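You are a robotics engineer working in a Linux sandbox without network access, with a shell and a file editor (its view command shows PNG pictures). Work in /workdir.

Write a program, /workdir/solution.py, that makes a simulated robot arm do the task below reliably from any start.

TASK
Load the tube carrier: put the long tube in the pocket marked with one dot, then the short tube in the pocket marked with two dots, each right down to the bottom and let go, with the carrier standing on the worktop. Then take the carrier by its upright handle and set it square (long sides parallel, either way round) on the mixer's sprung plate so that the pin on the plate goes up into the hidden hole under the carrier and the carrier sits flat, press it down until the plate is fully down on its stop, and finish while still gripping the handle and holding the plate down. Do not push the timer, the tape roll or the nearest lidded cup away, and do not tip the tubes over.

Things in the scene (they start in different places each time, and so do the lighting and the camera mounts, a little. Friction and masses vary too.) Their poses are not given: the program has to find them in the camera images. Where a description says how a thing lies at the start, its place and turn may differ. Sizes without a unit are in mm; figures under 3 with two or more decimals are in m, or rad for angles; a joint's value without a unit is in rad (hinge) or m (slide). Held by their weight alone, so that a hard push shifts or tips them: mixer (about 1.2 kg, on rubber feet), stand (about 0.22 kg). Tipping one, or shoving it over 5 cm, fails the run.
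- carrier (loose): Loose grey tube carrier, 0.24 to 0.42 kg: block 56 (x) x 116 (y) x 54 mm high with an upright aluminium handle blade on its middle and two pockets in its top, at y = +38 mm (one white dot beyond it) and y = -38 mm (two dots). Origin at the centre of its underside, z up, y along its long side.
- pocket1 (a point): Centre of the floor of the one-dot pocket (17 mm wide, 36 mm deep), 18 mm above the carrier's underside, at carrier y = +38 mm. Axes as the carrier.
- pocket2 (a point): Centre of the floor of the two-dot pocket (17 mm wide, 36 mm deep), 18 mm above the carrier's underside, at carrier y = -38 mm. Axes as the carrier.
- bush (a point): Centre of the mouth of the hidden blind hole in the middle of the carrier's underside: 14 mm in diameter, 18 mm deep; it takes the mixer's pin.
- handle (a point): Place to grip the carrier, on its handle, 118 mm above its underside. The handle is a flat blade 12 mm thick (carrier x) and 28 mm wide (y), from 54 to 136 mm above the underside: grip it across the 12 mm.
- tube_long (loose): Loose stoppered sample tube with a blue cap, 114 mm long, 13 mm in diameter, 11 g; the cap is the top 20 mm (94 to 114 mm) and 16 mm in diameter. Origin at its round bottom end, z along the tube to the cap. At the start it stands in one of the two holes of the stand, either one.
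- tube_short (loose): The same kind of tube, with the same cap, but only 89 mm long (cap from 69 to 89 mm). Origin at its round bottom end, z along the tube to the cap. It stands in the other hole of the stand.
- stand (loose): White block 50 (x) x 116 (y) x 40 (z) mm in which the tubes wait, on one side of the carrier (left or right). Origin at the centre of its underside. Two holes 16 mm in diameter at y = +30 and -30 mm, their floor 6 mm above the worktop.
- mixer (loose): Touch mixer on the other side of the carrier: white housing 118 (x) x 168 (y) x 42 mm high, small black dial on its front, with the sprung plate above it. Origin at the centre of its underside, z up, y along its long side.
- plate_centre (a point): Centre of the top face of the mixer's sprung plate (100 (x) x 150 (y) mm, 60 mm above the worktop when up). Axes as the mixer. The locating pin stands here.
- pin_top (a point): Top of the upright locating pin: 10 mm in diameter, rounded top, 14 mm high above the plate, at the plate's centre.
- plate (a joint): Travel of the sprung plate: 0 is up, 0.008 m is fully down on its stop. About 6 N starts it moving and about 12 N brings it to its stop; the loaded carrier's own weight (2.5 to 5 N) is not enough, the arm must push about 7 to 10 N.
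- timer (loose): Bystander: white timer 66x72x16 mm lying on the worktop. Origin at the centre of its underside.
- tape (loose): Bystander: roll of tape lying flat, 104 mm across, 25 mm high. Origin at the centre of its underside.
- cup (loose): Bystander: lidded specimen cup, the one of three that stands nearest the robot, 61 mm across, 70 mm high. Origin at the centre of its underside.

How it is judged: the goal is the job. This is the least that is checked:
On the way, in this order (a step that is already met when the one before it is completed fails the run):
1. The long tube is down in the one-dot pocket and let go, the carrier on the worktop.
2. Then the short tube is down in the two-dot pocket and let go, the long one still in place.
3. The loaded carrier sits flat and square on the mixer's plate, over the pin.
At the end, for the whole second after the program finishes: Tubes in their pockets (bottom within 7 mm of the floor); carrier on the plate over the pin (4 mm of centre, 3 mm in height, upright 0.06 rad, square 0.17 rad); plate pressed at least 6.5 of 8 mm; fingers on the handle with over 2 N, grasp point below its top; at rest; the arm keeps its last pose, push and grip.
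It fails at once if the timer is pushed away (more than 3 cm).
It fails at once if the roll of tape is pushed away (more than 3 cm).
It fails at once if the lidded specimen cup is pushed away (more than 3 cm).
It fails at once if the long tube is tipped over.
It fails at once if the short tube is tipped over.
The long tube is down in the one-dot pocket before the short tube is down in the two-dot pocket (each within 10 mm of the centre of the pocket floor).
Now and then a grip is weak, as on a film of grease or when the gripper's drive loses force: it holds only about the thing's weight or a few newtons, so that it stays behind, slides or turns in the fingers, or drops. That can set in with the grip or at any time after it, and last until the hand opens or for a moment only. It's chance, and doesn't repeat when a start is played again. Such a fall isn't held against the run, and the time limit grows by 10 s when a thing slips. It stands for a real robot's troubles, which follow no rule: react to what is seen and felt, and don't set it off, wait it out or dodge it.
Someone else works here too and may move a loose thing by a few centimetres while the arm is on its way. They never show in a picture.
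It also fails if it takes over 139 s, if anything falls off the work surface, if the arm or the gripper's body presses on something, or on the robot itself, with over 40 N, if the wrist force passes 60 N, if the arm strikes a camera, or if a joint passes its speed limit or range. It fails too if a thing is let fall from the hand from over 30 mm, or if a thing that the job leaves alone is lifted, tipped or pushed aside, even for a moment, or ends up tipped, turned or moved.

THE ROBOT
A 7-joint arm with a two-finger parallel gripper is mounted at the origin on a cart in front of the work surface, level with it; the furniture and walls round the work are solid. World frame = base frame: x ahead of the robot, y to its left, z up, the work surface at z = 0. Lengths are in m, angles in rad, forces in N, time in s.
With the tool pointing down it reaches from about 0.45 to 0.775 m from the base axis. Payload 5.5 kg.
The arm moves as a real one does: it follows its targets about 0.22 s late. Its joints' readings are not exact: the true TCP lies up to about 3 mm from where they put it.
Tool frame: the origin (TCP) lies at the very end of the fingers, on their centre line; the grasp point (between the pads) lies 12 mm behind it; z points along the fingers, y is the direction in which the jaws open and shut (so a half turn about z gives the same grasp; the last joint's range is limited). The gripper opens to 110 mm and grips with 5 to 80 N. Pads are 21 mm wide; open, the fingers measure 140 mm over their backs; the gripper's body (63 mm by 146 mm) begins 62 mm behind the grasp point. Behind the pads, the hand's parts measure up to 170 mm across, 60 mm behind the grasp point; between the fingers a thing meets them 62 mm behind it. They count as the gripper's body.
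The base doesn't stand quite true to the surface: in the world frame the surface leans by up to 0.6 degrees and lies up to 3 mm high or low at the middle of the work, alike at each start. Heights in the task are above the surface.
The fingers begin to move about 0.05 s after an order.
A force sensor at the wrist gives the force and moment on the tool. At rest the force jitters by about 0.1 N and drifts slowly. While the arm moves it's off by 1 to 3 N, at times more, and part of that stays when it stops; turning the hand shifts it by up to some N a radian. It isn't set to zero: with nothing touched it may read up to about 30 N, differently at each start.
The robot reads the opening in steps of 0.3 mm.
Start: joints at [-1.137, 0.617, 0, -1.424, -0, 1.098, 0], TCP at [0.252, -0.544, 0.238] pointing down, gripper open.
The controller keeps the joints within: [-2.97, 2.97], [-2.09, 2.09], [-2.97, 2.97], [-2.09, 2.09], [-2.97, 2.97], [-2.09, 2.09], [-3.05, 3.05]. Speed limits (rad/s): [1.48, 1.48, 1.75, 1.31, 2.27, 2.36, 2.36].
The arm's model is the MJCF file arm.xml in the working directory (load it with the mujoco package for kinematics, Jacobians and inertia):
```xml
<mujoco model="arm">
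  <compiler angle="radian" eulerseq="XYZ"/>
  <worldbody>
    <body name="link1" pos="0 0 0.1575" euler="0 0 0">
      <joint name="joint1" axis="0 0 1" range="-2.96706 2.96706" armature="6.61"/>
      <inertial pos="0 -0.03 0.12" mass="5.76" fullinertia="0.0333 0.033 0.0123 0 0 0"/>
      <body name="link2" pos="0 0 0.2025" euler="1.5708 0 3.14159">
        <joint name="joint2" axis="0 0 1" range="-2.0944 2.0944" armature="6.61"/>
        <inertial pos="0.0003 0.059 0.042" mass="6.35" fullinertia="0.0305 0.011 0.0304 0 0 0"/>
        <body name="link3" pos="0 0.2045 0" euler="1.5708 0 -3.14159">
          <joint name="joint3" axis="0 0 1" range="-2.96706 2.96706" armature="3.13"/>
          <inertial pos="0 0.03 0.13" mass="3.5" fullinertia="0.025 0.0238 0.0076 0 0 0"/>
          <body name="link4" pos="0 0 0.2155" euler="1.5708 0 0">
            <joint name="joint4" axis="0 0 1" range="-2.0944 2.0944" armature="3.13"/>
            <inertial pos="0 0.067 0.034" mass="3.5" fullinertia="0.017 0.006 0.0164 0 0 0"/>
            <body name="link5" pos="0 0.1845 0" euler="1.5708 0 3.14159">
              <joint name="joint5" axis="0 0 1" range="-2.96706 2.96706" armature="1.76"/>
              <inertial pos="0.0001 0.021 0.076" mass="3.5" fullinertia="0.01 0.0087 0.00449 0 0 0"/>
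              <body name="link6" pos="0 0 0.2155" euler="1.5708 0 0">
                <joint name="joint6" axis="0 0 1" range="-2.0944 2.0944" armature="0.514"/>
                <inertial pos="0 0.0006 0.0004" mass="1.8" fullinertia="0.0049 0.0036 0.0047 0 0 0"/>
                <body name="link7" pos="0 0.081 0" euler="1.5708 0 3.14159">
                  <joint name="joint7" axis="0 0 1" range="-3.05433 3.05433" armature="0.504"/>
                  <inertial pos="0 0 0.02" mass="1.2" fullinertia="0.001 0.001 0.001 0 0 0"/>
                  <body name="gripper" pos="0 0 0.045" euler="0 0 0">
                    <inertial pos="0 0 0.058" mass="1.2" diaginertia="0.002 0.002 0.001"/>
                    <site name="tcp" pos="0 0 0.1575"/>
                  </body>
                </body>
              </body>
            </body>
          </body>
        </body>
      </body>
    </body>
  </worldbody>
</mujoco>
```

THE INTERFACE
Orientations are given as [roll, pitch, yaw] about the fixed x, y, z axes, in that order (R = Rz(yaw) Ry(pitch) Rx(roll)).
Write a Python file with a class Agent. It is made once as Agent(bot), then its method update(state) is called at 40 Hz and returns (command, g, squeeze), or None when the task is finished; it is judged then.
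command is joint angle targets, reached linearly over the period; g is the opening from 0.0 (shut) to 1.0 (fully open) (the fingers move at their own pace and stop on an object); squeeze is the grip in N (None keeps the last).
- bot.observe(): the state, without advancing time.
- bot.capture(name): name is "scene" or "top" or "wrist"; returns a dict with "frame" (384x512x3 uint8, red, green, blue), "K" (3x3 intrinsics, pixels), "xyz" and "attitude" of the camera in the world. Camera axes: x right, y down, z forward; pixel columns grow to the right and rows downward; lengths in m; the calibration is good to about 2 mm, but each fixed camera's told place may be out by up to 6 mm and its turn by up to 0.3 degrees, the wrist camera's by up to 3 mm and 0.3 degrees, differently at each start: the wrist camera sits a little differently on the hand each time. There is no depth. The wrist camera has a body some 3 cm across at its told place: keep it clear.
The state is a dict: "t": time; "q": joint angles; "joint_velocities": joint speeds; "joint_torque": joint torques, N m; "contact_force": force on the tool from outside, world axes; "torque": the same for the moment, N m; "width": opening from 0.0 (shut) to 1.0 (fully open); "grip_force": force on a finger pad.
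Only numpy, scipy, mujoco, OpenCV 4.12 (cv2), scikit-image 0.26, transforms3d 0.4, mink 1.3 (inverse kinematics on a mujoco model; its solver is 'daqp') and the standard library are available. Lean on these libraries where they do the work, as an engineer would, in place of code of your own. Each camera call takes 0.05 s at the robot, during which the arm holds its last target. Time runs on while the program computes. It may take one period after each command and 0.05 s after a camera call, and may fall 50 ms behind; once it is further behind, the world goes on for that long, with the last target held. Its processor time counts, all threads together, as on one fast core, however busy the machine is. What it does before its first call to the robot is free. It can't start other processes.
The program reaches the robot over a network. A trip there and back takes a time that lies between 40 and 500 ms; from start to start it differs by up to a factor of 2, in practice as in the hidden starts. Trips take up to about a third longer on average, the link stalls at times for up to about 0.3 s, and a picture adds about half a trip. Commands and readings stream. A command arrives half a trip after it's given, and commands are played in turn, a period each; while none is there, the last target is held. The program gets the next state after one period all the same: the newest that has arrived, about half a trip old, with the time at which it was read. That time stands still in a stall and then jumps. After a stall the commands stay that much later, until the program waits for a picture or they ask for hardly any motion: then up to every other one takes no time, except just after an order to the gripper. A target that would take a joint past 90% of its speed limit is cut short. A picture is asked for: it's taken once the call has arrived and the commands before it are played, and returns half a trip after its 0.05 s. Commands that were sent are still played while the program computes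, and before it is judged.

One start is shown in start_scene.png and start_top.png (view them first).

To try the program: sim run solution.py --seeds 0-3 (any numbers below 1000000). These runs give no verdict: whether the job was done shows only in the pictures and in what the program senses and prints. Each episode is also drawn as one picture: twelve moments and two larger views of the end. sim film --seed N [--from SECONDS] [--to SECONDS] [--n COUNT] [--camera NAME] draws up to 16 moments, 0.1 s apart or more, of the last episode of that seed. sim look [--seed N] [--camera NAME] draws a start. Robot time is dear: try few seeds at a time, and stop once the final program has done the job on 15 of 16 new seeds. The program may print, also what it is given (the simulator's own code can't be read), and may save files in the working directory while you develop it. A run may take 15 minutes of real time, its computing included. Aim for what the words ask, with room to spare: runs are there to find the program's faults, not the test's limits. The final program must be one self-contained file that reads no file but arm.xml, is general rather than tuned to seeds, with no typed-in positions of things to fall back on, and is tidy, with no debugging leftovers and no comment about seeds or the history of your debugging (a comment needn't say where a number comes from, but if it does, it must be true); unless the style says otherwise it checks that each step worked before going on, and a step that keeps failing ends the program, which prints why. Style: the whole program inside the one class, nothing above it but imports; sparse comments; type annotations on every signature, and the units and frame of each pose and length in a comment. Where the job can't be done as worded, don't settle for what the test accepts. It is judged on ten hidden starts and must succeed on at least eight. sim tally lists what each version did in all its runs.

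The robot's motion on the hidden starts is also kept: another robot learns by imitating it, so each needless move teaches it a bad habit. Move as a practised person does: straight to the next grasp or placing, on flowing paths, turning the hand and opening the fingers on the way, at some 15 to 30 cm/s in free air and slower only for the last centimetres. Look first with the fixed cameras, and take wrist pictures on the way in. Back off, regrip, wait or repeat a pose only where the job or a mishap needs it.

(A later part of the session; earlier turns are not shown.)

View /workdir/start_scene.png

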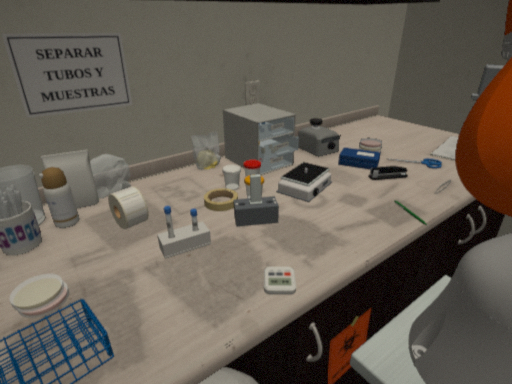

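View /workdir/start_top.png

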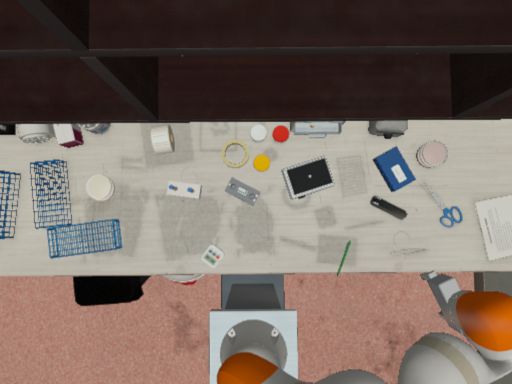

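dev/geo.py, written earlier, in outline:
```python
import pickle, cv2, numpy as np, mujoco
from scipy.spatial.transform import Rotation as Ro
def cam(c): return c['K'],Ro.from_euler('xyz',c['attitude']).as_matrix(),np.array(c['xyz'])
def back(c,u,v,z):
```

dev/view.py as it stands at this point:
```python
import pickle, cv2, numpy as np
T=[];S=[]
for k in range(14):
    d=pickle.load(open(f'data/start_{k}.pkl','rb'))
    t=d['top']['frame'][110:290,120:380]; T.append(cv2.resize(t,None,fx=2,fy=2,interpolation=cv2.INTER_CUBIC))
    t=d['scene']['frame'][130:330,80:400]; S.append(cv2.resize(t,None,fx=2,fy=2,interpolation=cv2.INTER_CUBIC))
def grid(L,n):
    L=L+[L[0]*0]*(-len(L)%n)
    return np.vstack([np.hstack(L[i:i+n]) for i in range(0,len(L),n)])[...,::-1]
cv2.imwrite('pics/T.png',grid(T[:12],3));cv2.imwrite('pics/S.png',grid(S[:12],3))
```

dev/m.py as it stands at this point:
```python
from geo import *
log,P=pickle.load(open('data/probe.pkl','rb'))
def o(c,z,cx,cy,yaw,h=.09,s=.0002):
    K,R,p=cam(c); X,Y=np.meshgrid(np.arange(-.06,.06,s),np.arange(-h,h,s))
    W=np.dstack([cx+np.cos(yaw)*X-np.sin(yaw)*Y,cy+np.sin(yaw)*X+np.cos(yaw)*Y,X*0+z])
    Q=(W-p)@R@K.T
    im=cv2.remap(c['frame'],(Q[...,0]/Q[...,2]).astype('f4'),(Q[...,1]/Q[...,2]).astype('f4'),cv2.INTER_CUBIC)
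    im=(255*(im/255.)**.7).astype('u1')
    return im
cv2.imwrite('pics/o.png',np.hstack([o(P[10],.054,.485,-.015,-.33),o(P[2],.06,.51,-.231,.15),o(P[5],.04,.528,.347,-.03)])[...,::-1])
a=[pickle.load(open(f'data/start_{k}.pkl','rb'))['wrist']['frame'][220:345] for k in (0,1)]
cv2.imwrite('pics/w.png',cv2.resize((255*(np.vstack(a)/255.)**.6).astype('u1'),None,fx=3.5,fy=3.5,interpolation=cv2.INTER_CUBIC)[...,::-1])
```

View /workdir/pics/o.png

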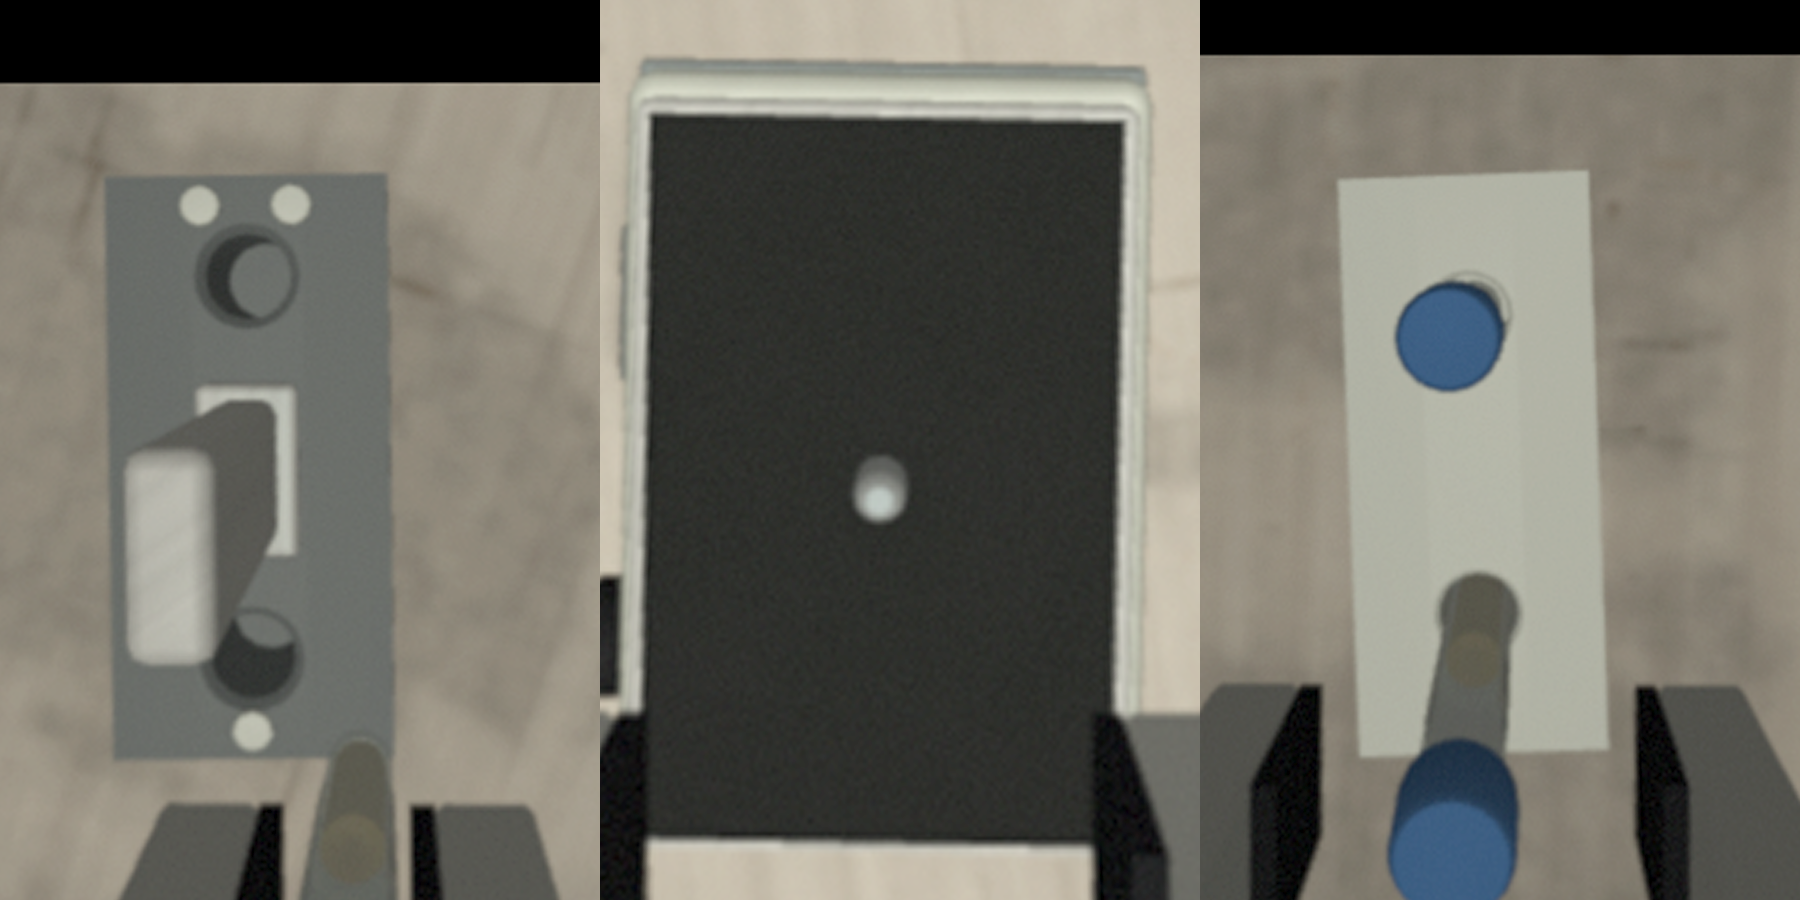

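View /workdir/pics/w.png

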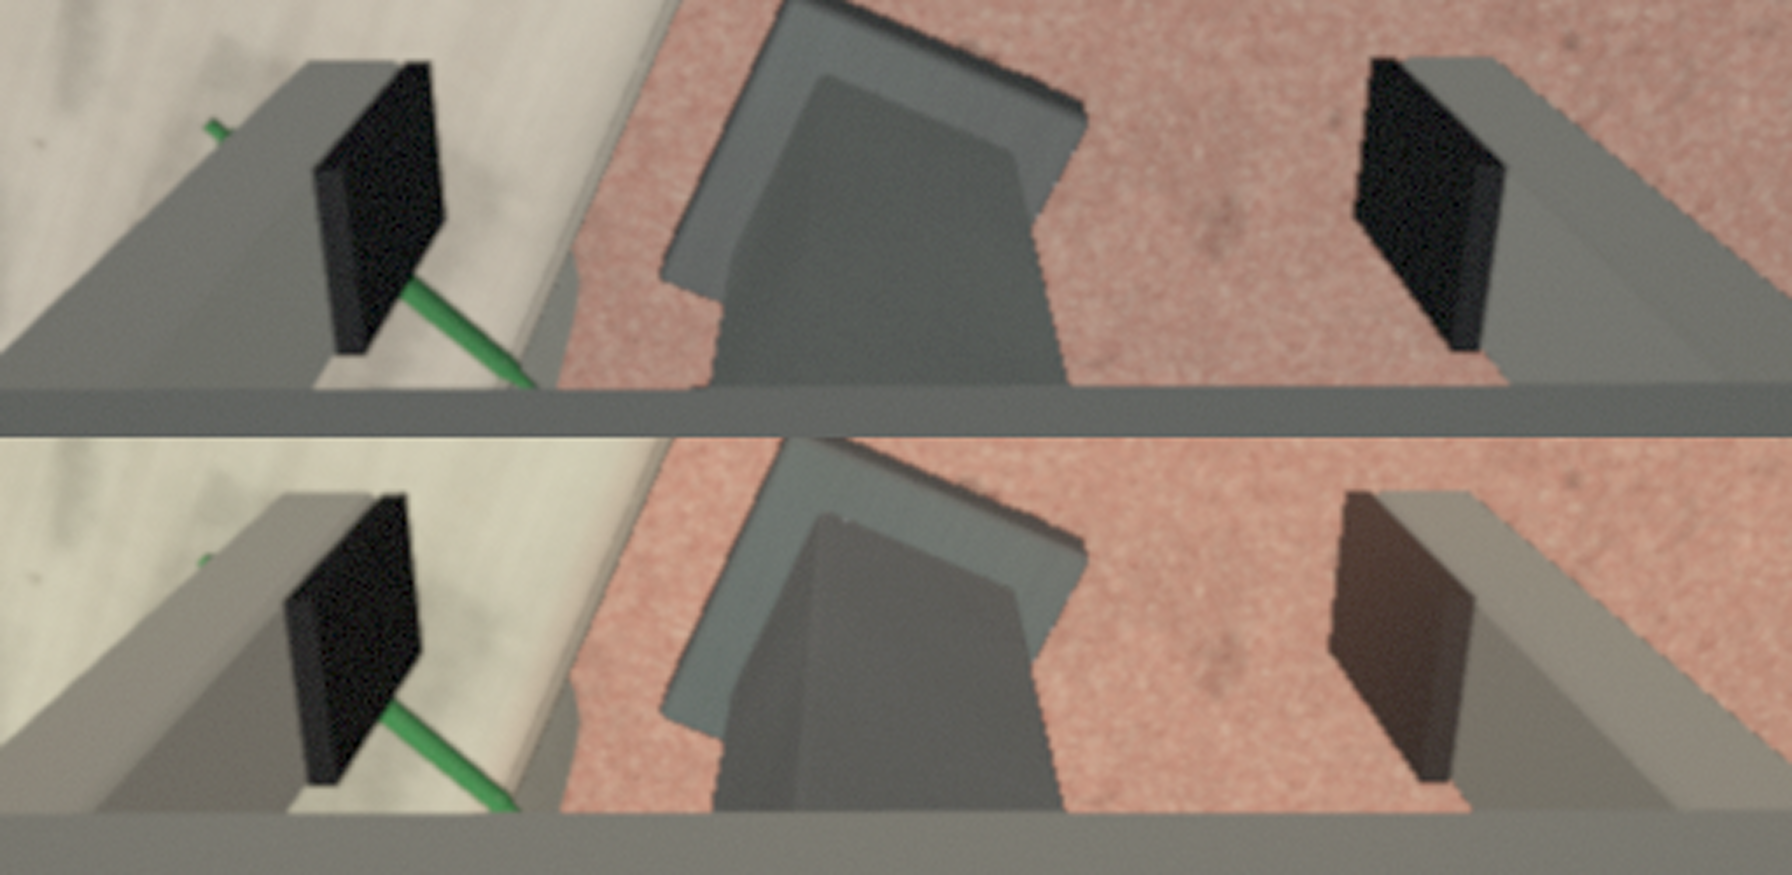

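```bash
cd /workdir; cat > dev/pad.py <<'E'
from geo import *
from scipy.optimize import least_squares
d=pickle.load(open('data/start_0.pkl','rb'));K=d['wrist']['K']
m=mujoco.MjModel.from_xml_path('arm.xml');dd=mujoco.MjData(m);dd.qpos[:]=d['state']['q'];mujoco.mj_kinematics(m,dd)
Rt=dd.site_xmat[0].reshape(3,3);pt=dd.site_xpos[0];_,R,p=cam(d['wrist']);R=Rt.T@R;p=Rt.T@(p-pt)
obs=[[(430,62),(446,219),(364,354),(337,354),(315,169),(1372,58),(1354,215),(1452,350),(1479,351),(1505,165),(309,61),(1492,58),(896,386)],
[(405,494),(422,651),(336,785),(308,785),(286,600),(1347,492),(1329,648),(1421,782),(1449,782),(1475,597),(283,493),(1470,492),(896,812)]]
obs=(np.array(obs,float)-[[[0,0]],[[0,437.5]]]+.5)/3.5-.5+[0,220]
def f(x):
    th,L,fo,hw,bz=x[12:]; r=[]
    for k in range(2):
        w=.055
        P=[(s*0+a,s*(w+b),c) for s in (1,-1) for a,b,c in [(-hw,0,0),(hw,0,0),(hw,0,-L),(hw,th,-L),(-hw,th,-L)]]+[(-hw,w+fo,0),(-hw,-w-fo,0),(-.0315,0,bz)]
        Q=(np.array(P)-p-x[6*k:6*k+3])@R@Ro.from_rotvec(x[6*k+3:6*k+6]).as_matrix()@K.T; e=Q[:,:2]/Q[:,2:]-obs[k]; e[-1,0]=0; r+=list(e.ravel()/.3)+list(x[6*k+3:6*k+6]/.002)
    return r
s=least_squares(f,np.r_[np.zeros(12),.003,.024,.014,.0105,-.074],x_scale=.001);print((s.x*1000).round(2),np.round(s.fun,1))
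E
python dev/pad.py
```

```text
[-1.840e+00  1.780e+00  1.020e+00  7.900e-01  1.730e+00  3.120e+00
 -1.400e+00 -1.090e+00  8.600e-01 -3.000e-02  1.760e+00  1.990e+00
  2.670e+00  2.608e+01  1.423e+01  1.031e+01 -8.665e+01] [ 0.2 -0.7  0.2 -0.   0.3 -0.5  0.9 -0.4 -1.1  0.3 -0.2  0.3 -0.1  1.1
 -0.3  0.1 -0.8 -1.   0.2  0.5 -0.6  0.6  1.5 -0.   0.   0.   0.4  0.9
  1.6  0.5 -0.8  0.2 -0.  -0.3 -0.5  1.2 -0.4 -1.9  0.2 -0.3 -0.6  0.5
  1.1  1.3  0.3 -0.2  0.3 -0.2  0.8  0.7  0.4 -1.4 -0.9  0.  -0.  -0.
  0.9  1. ]
```

```bash
cd /workdir; cat > solution.py <<'E'
from collections.abc import Callable, Generator, Sequence
from types import SimpleNamespace
from typing import Any

import cv2
import mink
import mujoco
import numpy as np
from scipy import ndimage
from scipy.spatial.transform import Rotation


class Agent:
    """Loads two tubes into the carrier, then presses the carrier onto the mixer.

    Lengths are in m, angles in rad, forces in N, times in s. A pose is a 4x4 matrix in the
    world frame unless its comment says otherwise. The hand frame lies at the TCP with x along
    the jaws, y away from the wrist camera and z up the fingers. Methods that move the arm are
    generators that yield once per control period.
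    """

    PERIOD = 0.025  # s
    HAND_TO_TOOL = np.array([[0, 1, 0, 0], [1, 0, 0, 0], [0, 0, -1, 0], [0, 0, 0, 1.0]])
    STROKE = 0.110  # m, jaws fully open
    OPENING = 0.048  # m, jaws round a cap or the handle
    FREE, NEAR, SLOW = 0.26, 0.13, 0.035  # m/s: free air, straight in or out, last centimetre
    TUBE_GRIP, HANDLE_GRIP, PRESS = 10.0, 35.0, 18.0  # N

    # m, along z of the thing's own frame
    LENGTH = {"long": 0.114, "short": 0.089}
    STAND_TOP, STAND_FLOOR = 0.040, 0.006
    CARRIER_TOP, POCKET_FLOOR, HANDLE_TOP = 0.054, 0.018, 0.136
    PLATE_TOP, PIN_TOP, PLATE_TRAVEL = 0.060, 0.074, 0.008
    HANDLE_TCP = 0.104
    # m, along y of the thing's own frame
    POCKET_Y = {"long": 0.038, "short": -0.038}
    HOLE_Y = 0.030
    CAP_TCP = 0.021  # m, TCP below the top of a gripped cap
    HOVER = 0.165  # m, world z of the empty hand, clear of the handle and the caps

    def __init__(self, bot: Any) -> None:
        cv2.setNumThreads(1)
        model = mujoco.MjModel.from_xml_path("arm.xml")
        self.ik, self.fk = mink.Configuration(model), mink.Configuration(model)
        self.reach = mink.FrameTask("tcp", "site", 1.0, 0.5)
        self.elbow = mink.PostureTask(model, [0, 0, 0.02, 0, 0, 0, 0])
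        self.elbow.set_target(np.zeros(7))
        self.shapes = self.make_shapes()
        self.bot = bot
        self.state = bot.observe()
        self.ik.update(np.array(self.state["q"]))
        self.target = self.hand()  # commanded hand pose
        self.opening, self.squeeze = self.STROKE, self.TUBE_GRIP  # m, N
        self.poses: dict[str, np.ndarray] = {}  # latest pose of the stand, carrier and mixer
        self.told_mount = self.mount = np.eye(4)  # wrist camera pose, hand frame
        self.script = self.job()

    def update(self, state: dict) -> tuple[np.ndarray, float, float] | None:
        self.state = state
        try:
            next(self.script)
        except StopIteration:
            print("Done: the loaded carrier holds the plate down.")
            return None
        except RuntimeError as reason:
            print(f"Giving up: {reason}.")
            return None
        self.reach.set_target(mink.SE3.from_matrix(self.target @ self.HAND_TO_TOOL))
        for _ in range(2):
            step = mink.solve_ik(self.ik, [self.reach, self.elbow], 1.0, "daqp", 1e-6)
            self.ik.integrate_inplace(step, 1.0)
        return self.ik.q.copy(), self.opening / self.STROKE, self.squeeze

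#JOB
    # ---- Geometry ----

    @staticmethod
    def pose(x: float = 0.0, y: float = 0.0, z: float = 0.0,
             roll: float = 0.0, pitch: float = 0.0, yaw: float = 0.0) -> np.ndarray:
        pose = np.eye(4)
        pose[:3, :3] = Rotation.from_euler("xyz", [roll, pitch, yaw]).as_matrix()
        pose[:3, 3] = x, y, z
        return pose

    @staticmethod
    def yaw(pose: np.ndarray) -> float:
        return float(np.arctan2(pose[1, 0], pose[0, 0]))

    @staticmethod
    def apply(pose: np.ndarray, points: np.ndarray) -> np.ndarray:
        return points @ pose[:3, :3].T + pose[:3, 3]

    def hand(self) -> np.ndarray:
        """Hand pose by the latest joint readings."""
        self.fk.update(np.array(self.state["q"]))
        return self.fk.get_transform_frame_to_world("tcp", "site").as_matrix() @ self.HAND_TO_TOOL

    def width(self) -> float:
        return self.state["width"] * self.STROKE  # m

    # ---- Shapes ----
    # In the thing's own frame, m. An edge sample is a row of point (3), tangent (3), outward
    # direction (3) and contrast (+1 brighter inside, -1 darker inside, 0 either). A box is a
    # pair of opposite corners and hides what lies behind it.

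    @staticmethod
    def line(a: Sequence[float], b: Sequence[float], outward: Sequence[float],
             contrast: int = 0, step: float = 0.003) -> np.ndarray:
        span = np.subtract(b, a)
        count = max(2, round(np.linalg.norm(span) / step))
        points = a + np.outer((np.arange(count) + 0.5) / count, span)
        rest = np.r_[span / np.linalg.norm(span), outward, contrast]
        return np.c_[points, np.tile(rest, (count, 1))]

    @staticmethod
    def circle(x: float, y: float, z: float, radius: float,
               contrast: int = 0, count: int = 16) -> np.ndarray:
        angle = np.arange(count) * 2 * np.pi / count
        outward = np.c_[np.cos(angle), np.sin(angle), np.zeros(count)]
        return np.c_[[x, y, z] + radius * outward, np.cross([0, 0, 1], outward), outward,
                     np.full(count, contrast)]

    def rectangle(self, hx: float, hy: float, z: float, contrast: int = 0) -> np.ndarray:
        return np.vstack(
            [self.line((s * hx, -hy, z), (s * hx, hy, z), (s, 0, 0), contrast) for s in (1, -1)]
            + [self.line((-hx, s * hy, z), (hx, s * hy, z), (0, s, 0), contrast) for s in (1, -1)])

    def make_shapes(self) -> dict[str, SimpleNamespace]:
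        top = self.CARRIER_TOP
        dots = [(0.0, 0.0525), (0.009, -0.0525), (-0.009, -0.0525)]
        carrier = SimpleNamespace(
            edges=np.vstack(
                [self.rectangle(0.028, 0.058, top), self.rectangle(0.010, 0.017, top + 0.002, 1)]
                + [self.circle(x, y, top, 0.004, 1, 12) for x, y in dots]
                + [self.circle(0, y, top, 0.0103) for y in self.POCKET_Y.values()]),
            foot=self.rectangle(0.028, 0.058, 0.0, -1),
            boxes=[((-0.028, -0.058, 0), (0.028, 0.058, top)),
                   ((-0.007, -0.015, top), (0.007, 0.015, self.HANDLE_TOP))])
        stand = SimpleNamespace(
            edges=self.rectangle(0.025, 0.058, self.STAND_TOP, 1),
            foot=self.rectangle(0.025, 0.058, 0.0),
            boxes=[((-0.025, -0.058, 0), (0.025, 0.058, self.STAND_TOP))])
        mixer = SimpleNamespace(
            edges=self.rectangle(0.047, 0.072, self.PLATE_TOP, -1),
            foot=self.rectangle(0.059, 0.084, 0.0),
            boxes=[((-0.059, -0.084, 0), (0.059, 0.084, 0.042))])
        return {"carrier": carrier, "stand": stand, "mixer": mixer}

    def pad_edges(self) -> np.ndarray:
        """Outline of the open pads as the wrist camera sees it, hand frame."""
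        edges = []
        for s in (1, -1):
            face, back, y, z = s * self.width() / 2, s * (self.width() / 2 + 0.0026), 0.0104, 0.026
            edges += [self.line((face, -y, 0), (face, y, 0), (-s, 0, 0), -1, 0.001),
                      self.line((face, y, 0), (face, y, z), (0, 1, 0), -1, 0.001),
                      self.line((back, -y, z), (back, y, z), (s, 0, 0), -1, 0.001),
                      self.line((back, -y, 0), (back, -y, z), (0, -1, 0), -1, 0.001),
                      self.line((face, -y, 0), (face + s * 0.014, -y, 0), (0, -1, 0), -1, 0.001)]
        return np.vstack(edges)

    def tube_edges(self, view: SimpleNamespace, pose: np.ndarray, length: float,
                   body: bool) -> np.ndarray:
        """Outline of a tube's cap, and of its body if asked, from this view; tube frame."""
        eye = self.apply(np.linalg.inv(pose), view.camera[:3, 3])
        front = np.r_[eye[:2], 0] / np.linalg.norm(eye[:2])
        side, up = np.cross([0, 0, 1], front), np.array([0, 0, 1.0])
        rim = self.circle(0, 0, length - 0.020, 0.008, count=32)
        edges = [self.circle(0, 0, length, 0.008, count=32), rim[rim[:, 6:9] @ front > 0.2]]
        for out in (side, -side):
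            edges.append(self.line(0.008 * out + (length - 0.020) * up, 0.008 * out + length * up, out))
            if body:
                edges.append(self.line(0.0065 * (out + up), 0.0065 * out + (length - 0.035) * up,
                                       out, step=0.004))
        if body:
            ray = eye - 0.0065 * up
            ray /= np.linalg.norm(ray)
            angle = np.linspace(-1.3, 1.3, 15)[:, None]
            out = np.cos(angle) * np.cross(side, ray) + np.sin(angle) * side
            edges.append(np.c_[0.0065 * (up + out), np.cross(ray, out), out, np.zeros(len(out))])
        return np.vstack(edges)

    # ---- Vision ----

    def make_view(self, picture: dict, camera: np.ndarray) -> SimpleNamespace:
        """A picture with its camera pose and the solids (pose, box) that block its sight."""
        image = cv2.GaussianBlur(picture["frame"].astype(np.float32), (0, 0), 0.6)
        red, green, blue = cv2.split(image)
        grey = (red + green + blue) / 3
        return SimpleNamespace(image=image, grey=grey, blue=(blue - red) / (grey + 20),
                               K=np.array(picture["K"]), camera=camera, solids=[])

    def fixed_view(self, name: str) -> SimpleNamespace:
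        picture = self.bot.capture(name)
        return self.make_view(picture, self.pose(*picture["xyz"], *picture["attitude"]))

    def wrist_view(self) -> SimpleNamespace:
        picture = self.bot.capture("wrist")
        self.state = self.bot.observe()
        hand = self.pose(*picture["xyz"], *picture["attitude"]) @ np.linalg.inv(self.told_mount)
        view = self.make_view(picture, hand @ self.mount)
        gap = self.width() / 2
        view.hand = hand
        view.solids = [(hand, ((gap, -0.012, -0.001), (gap + 0.018, 0.012, 0.09))),
                       (hand, ((-gap - 0.018, -0.012, -0.001), (-gap, 0.012, 0.09))),
                       (hand, ((-0.09, -0.033, 0.085), (0.09, 0.033, 0.13)))]
        return view

    def project(self, view: SimpleNamespace, points: np.ndarray) -> np.ndarray:
        """World points to pixels."""
        rays = self.apply(np.linalg.inv(view.camera), points) @ view.K.T
        return rays[..., :2] / rays[..., 2:]

    @staticmethod
    def sample(image: np.ndarray, pixels: np.ndarray) -> np.ndarray:
        grid = pixels.astype(np.float32).reshape(-1, pixels.shape[-2], 2)
        return cv2.remap(image, grid, None, cv2.INTER_LINEAR, borderMode=cv2.BORDER_REPLICATE)

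    def in_sight(self, view: SimpleNamespace, points: np.ndarray, solids: list) -> np.ndarray:
        pixels = self.project(view, points)
        seen = np.all((pixels > 3) & (pixels < np.array(view.grey.shape[::-1]) - 4), axis=1)
        for pose, box in solids:
            inverse = np.linalg.inv(pose)
            eye = self.apply(inverse, view.camera[:3, 3])
            rays = self.apply(inverse, points) - eye + 1e-12
            crossings = (np.array(box)[:, None] - eye) / rays
            enter, leave = crossings.min(0).max(1), crossings.max(0).min(1)
            seen &= (enter > leave) | (enter > 0.997) | (leave < 0)
        return seen

    def scan(self, view: SimpleNamespace, name: str, centre: np.ndarray, half: Sequence[int],
             cell: float, yaws: np.ndarray) -> np.ndarray:
        """Edge score [yaw, x, y] of a standing thing on a grid of +-half cells round a world point."""
        shape = self.shapes[name]
        edges = np.vstack([shape.edges, shape.foot])[::2]
        margin, bins = int(0.105 / cell), 16
        nx, ny = 2 * half[0] + 1, 2 * half[1] + 1
        grid = np.mgrid[-half[0] - margin:half[0] + margin + 1,
                        -half[1] - margin:half[1] + margin + 1, 0:1].reshape(3, -1).T * cell
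        slopes, maps = {}, {}
        for z in np.unique(edges[:, 2].round(2)):
            level = edges[edges[:, 2].round(2) == z, 2].max()
            pixels = self.project(view, grid + centre + [0, 0, level])
            flat = self.sample(view.grey, pixels.reshape(nx + 2 * margin, -1, 2))
            flat = cv2.GaussianBlur(np.log(flat + 15), (0, 0), 0.7)
            gx, gy = np.gradient(flat)
            size = np.hypot(gx, gy) + 1e-6
            slopes[z] = gx / size, gy / size, size / (size + 0.025)
        scores = np.zeros((len(yaws), nx, ny), np.float32)
        for score, yaw in zip(scores, yaws):
            turn, pose = self.pose(yaw=yaw), self.pose(*centre, yaw=yaw)
            own = [(pose, box) for box in shape.boxes]
            seen = edges[self.in_sight(view, self.apply(pose, edges[:, :3]), own)]
            cells = np.rint(self.apply(turn, seen[:, :3])[:, :2] / cell).astype(int) + margin
            angles = np.arctan2(seen[:, 7], seen[:, 6]) + yaw + np.pi * (seen[:, 9] > 0)
            sectors = np.rint(angles * bins / (2 * np.pi)).astype(int) % bins
            for (i, j), z, sector, signed in zip(cells, seen[:, 2].round(2), sectors, seen[:, 9] != 0):
                if (z, sector, signed) not in maps:
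                    ux, uy, strength = slopes[z]
                    angle = np.float32(sector * 2 * np.pi / bins)
                    agree = ux * np.cos(angle) + uy * np.sin(angle)
                    agree = np.maximum(agree, 0) if signed else agree
                    maps[z, sector, signed] = np.square(np.square(agree)) * strength
                score += maps[z, sector, signed][i:i + nx, j:j + ny]
            score /= max(len(seen), 1)
        return scores

    def fit(self, view: SimpleNamespace, edges: np.ndarray, guess: np.ndarray,
            sigma: Sequence[float], solids: list, reach: float = 4.0) -> SimpleNamespace:
        """Pulls a pose onto the picture's edges within `reach` pixels.

        `sigma` is the doubt in the guess: 3 shifts (m) and 3 turns (rad) in the thing's frame.
        Returns the pose, the share of visible samples that found an edge, their count, and the
        doubt that is left.
        """
        edges = edges[self.in_sight(view, self.apply(guess, edges[:, :3]), solids)]
        if len(edges) < 12:
            return SimpleNamespace(pose=guess, share=0.0, count=0, doubt=np.array(sigma))
        points, contrast = edges[:, :3], edges[:, 9:]
        prior, change, pose = np.diag(1 / np.square(sigma)), np.zeros(6), guess
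        for radius in (reach, reach, reach / 2, 1.5, 1.5):
            pixels = self.project(view, self.apply(pose, points))
            motion = np.stack([self.project(view, self.apply(pose, points + 1e-5 * axis)) - pixels
                               for axis in np.eye(3)], axis=2) / 1e-5
            normal = np.einsum("nij,nj->ni", motion, edges[:, 3:6])[:, ::-1] * [1, -1]
            normal /= np.linalg.norm(normal, axis=1, keepdims=True) + 1e-9
            pull = np.einsum("ni,nij->nj", normal, motion)
            flip = np.where(np.sum(pull * edges[:, 6:9], axis=1, keepdims=True) < 0, -1, 1)
            normal, pull = normal * flip, pull * flip
            jacobian = np.c_[pull, np.cross(points, pull)]

            offsets = np.arange(-radius - 1, radius + 1.1, 0.5)
            profile = self.sample(view.image, pixels[:, None] + offsets[:, None] * normal[:, None])
            rise = profile[:, 2:] - profile[:, :-2]
            strength = np.where(contrast == 0, np.sqrt(np.mean(rise ** 2, axis=2)),
                                -contrast * rise.mean(axis=2))
            strength = strength / (profile.mean(axis=(1, 2))[:, None] + 20)
            before, here, after = strength[:, :-2], strength[:, 1:-1], strength[:, 2:]
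            peak = (here >= before) & (here > after) & (here > 0.018)
            place = offsets[2:-2] + 0.25 * (after - before) / np.maximum(2 * here - before - after, 1e-9)
            merit = peak * here / (np.abs(here) + 0.05) / (1 + (offsets[2:-2] / radius) ** 2)
            best = np.arange(len(points)), merit.argmax(axis=1)
            found = peak[best]
            miss = np.where(found, place[best], 0.0)

            step = np.zeros(6)
            for scale in (radius / 2, radius / 3, radius / 4):
                weight = merit[best] / (1 + ((miss - jacobian @ step) / scale) ** 2) ** 2 / 0.6 ** 2
                information = jacobian.T @ (weight[:, None] * jacobian) + prior
                step = np.linalg.solve(information, jacobian.T @ (weight * miss) - prior @ change)
            change += step
            pose = guess @ self.pose(*change)
        hits = found & (np.abs(miss - jacobian @ step) < 0.8)
        return SimpleNamespace(pose=pose, share=hits.mean(), count=int(hits.sum()),
                               doubt=np.sqrt(np.diag(np.linalg.inv(information))))

    def calibrate(self) -> None:
        """Finds where the wrist camera really sits from the pads in its picture; arm at rest."""
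        picture = self.bot.capture("wrist")
        self.told_mount = np.linalg.inv(self.hand()) @ self.pose(*picture["xyz"], *picture["attitude"])
        view, edges = self.make_view(picture, self.told_mount), self.pad_edges()
        pads = self.fit(view, edges, np.eye(4), [0.003] * 6, [], reach=12)
        pads = self.fit(view, edges, pads.pose, [0.003] * 3 + [0.002] * 3, [])
        if pads.share < 0.5:
            raise RuntimeError("the wrist camera does not show the fingers")
        self.mount = np.linalg.inv(pads.pose) @ self.told_mount

    def survey(self, names: Sequence[str]) -> None:
        """Finds things anywhere within the arm's reach with the two fixed cameras."""
        views = [self.fixed_view("top"), self.fixed_view("scene")]
        centre, half, cell = np.array([0.57, 0.0, 0.0]), (50, 115), 0.004  # world frame
        yaws = np.arange(-12, 12) * np.pi / 24
        for name in names:
            scores = [self.scan(view, name, centre, half, cell, yaws) for view in views]
            # The two cameras' calibrations may disagree by a few cells.
            total = scores[0] + scores[1] + 2 * np.sqrt(
                ndimage.maximum_filter(scores[0], (1, 5, 5)) * ndimage.maximum_filter(scores[1], (1, 5, 5)))
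            k, i, j = np.unravel_index(total.argmax(), total.shape)
            self.total = total
            if total.max() < 1.0:
                raise RuntimeError(f"the {name} is not to be seen")
            shift = (np.array([i, j]) - half) * cell
            self.poses[name] = self.pose(*(centre[:2] + shift), yaw=yaws[k])
E
cat > dev/off.py <<'E'
import sys,time; sys.path.insert(0,'/workdir')
from geo import *
from solution import Agent
np.set_printoptions(precision=4,suppress=True,linewidth=200)
class Bot:
    def __init__(s,d): s.d=d
    def observe(s): return s.d['state']
    def capture(s,n): return s.d[n]
Agent.job=lambda s:None
def draw(a,view,items,z=3,crop=None):
    im=cv2.resize((255*(view.image/255)**.7).astype('u1'),None,fx=z,fy=z,interpolation=cv2.INTER_CUBIC)
    for e,p,c in items:
        for u in a.project(view,a.apply(p,e[:,:3])): cv2.circle(im,tuple(np.rint((u+.5)*z-.5).astype(int).tolist()),1,c,-1)
    return im if crop is None else im[crop[0]*z:crop[1]*z,crop[2]*z:crop[3]*z]
def grid(L,n,f):
    L=L+[L[0]*0]*(-len(L)%n)
    cv2.imwrite(f,np.vstack([np.hstack(L[i:i+n]) for i in range(0,len(L),n)])[...,::-1])
if __name__=='__main__':
  L=[]
  for k in range(14):
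    d=pickle.load(open(f'data/start_{k}.pkl','rb')); a=Agent(Bot(d))
    if 'wrist' in d: a.calibrate(); print(a.mount[:3,3]-a.told_mount[:3,3],Ro.from_matrix(a.mount[:3,:3]@a.told_mount[:3,:3].T).as_rotvec())
    o=''
    t=time.process_time()
    for n in a.shapes:
        a.survey([n]); T=a.total.max(0); i,j=np.unravel_index(T.argmax(),T.shape); m=T.max(); T[max(0,i-8):i+9,max(0,j-8):j+9]=0
        o+=f' {n} {a.poses[n][:2,3].round(3)} {a.yaw(a.poses[n]):.2f} {m:.2f}/{T.max():.2f}'
    print(k,o,round(time.process_time()-t,2))
    L.append(draw(a,a.fixed_view('top'),[(a.shapes[n].edges[::2],p,(255,0,0)) for n,p in a.poses.items()],2,(130,270,120,380)))
  grid(L,3,'pics/o.png')
E
python dev/off.py
```

View /workdir/pics/o.png

```text
[ 0.0014 -0.0018 -0.0016] [ 0.0002 -0.0007 -0.0019]
0  carrier [ 0.478 -0.012] -0.39 2.05/1.55 stand [0.526 0.348] -0.13 2.24/1.58 mixer [ 0.51  -0.232] 0.13 3.02/1.72 0.22
[-0.0015 -0.0014 -0.0014] [ 0.0008  0.0003 -0.0025]
1  carrier [0.554 0.02 ] 0.00 2.21/1.64 stand [ 0.502 -0.28 ] 0.13 2.05/1.57 mixer [0.518 0.36 ] -0.13 3.04/1.83 0.22
2  carrier [0.574 0.044] 0.00 1.96/1.48 stand [0.498 0.284] -0.13 2.32/1.59 mixer [ 0.51  -0.156] -0.26 2.86/1.75 0.2
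3  carrier [0.462 0.06 ] 0.39 1.63/1.49 stand [ 0.43  -0.224] 0.13 2.12/1.41 mixer [0.522 0.328] -0.26 3.13/1.68 0.21
4  carrier [ 0.454 -0.052] 0.26 1.69/1.55 stand [ 0.55  -0.324] -0.26 2.26/1.67 mixer [0.598 0.276] -0.26 2.86/1.65 0.21
5  carrier [0.462 0.004] -0.52 1.55/1.49 stand [0.594 0.268] -0.39 2.51/1.57 mixer [ 0.57  -0.212] -0.26 2.78/1.65 0.21
6  carrier [0.57  0.072] 0.39 1.76/1.54 stand [ 0.438 -0.16 ] -0.13 2.52/1.69 mixer [0.426 0.304] 0.26 3.23/1.81 0.22
7  carrier [ 0.578 -0.116] -0.13 1.70/1.63 stand [ 0.446 -0.132] 0.26 2.45/1.73 mixer [0.614 0.216] 0.26 3.07/1.84 0.22
8  carrier [0.474 0.056] 0.26 1.61/1.51 stand [0.466 0.356] 0.13 2.43/1.57 mixer [ 0.654 -0.188] -0.13 2.63/1.49 0.22
9  carrier [ 0.482 -0.008] 0.26 1.80/1.62 stand [0.494 0.348] 0.39 2.54/1.69 mixer [ 0.558 -0.228] -0.13 2.65/1.69 0.22
10  carrier [ 0.51  -0.008] -0.39 1.72/1.48 stand [0.47  0.196] -0.26 2.17/1.69 mixer [ 0.554 -0.212] 0.26 2.98/1.75 0.22
11  carrier [0.534 0.02 ] -0.13 1.76/1.54 stand [ 0.386 -0.18 ] -0.26 2.46/1.54 mixer [0.518 0.28 ] -0.26 3.05/1.77 0.23
12  carrier [0.462 0.1  ] 0.39 1.73/1.46 stand [ 0.586 -0.212] -0.13 2.14/1.70 mixer [0.626 0.192] -0.39 3.08/1.65 0.22
13  carrier [0.622 0.004] 0.39 2.27/1.53 stand [0.402 0.368] -0.26 2.13/1.61 mixer [ 0.47  -0.148] -0.26 2.82/1.64 0.24
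```

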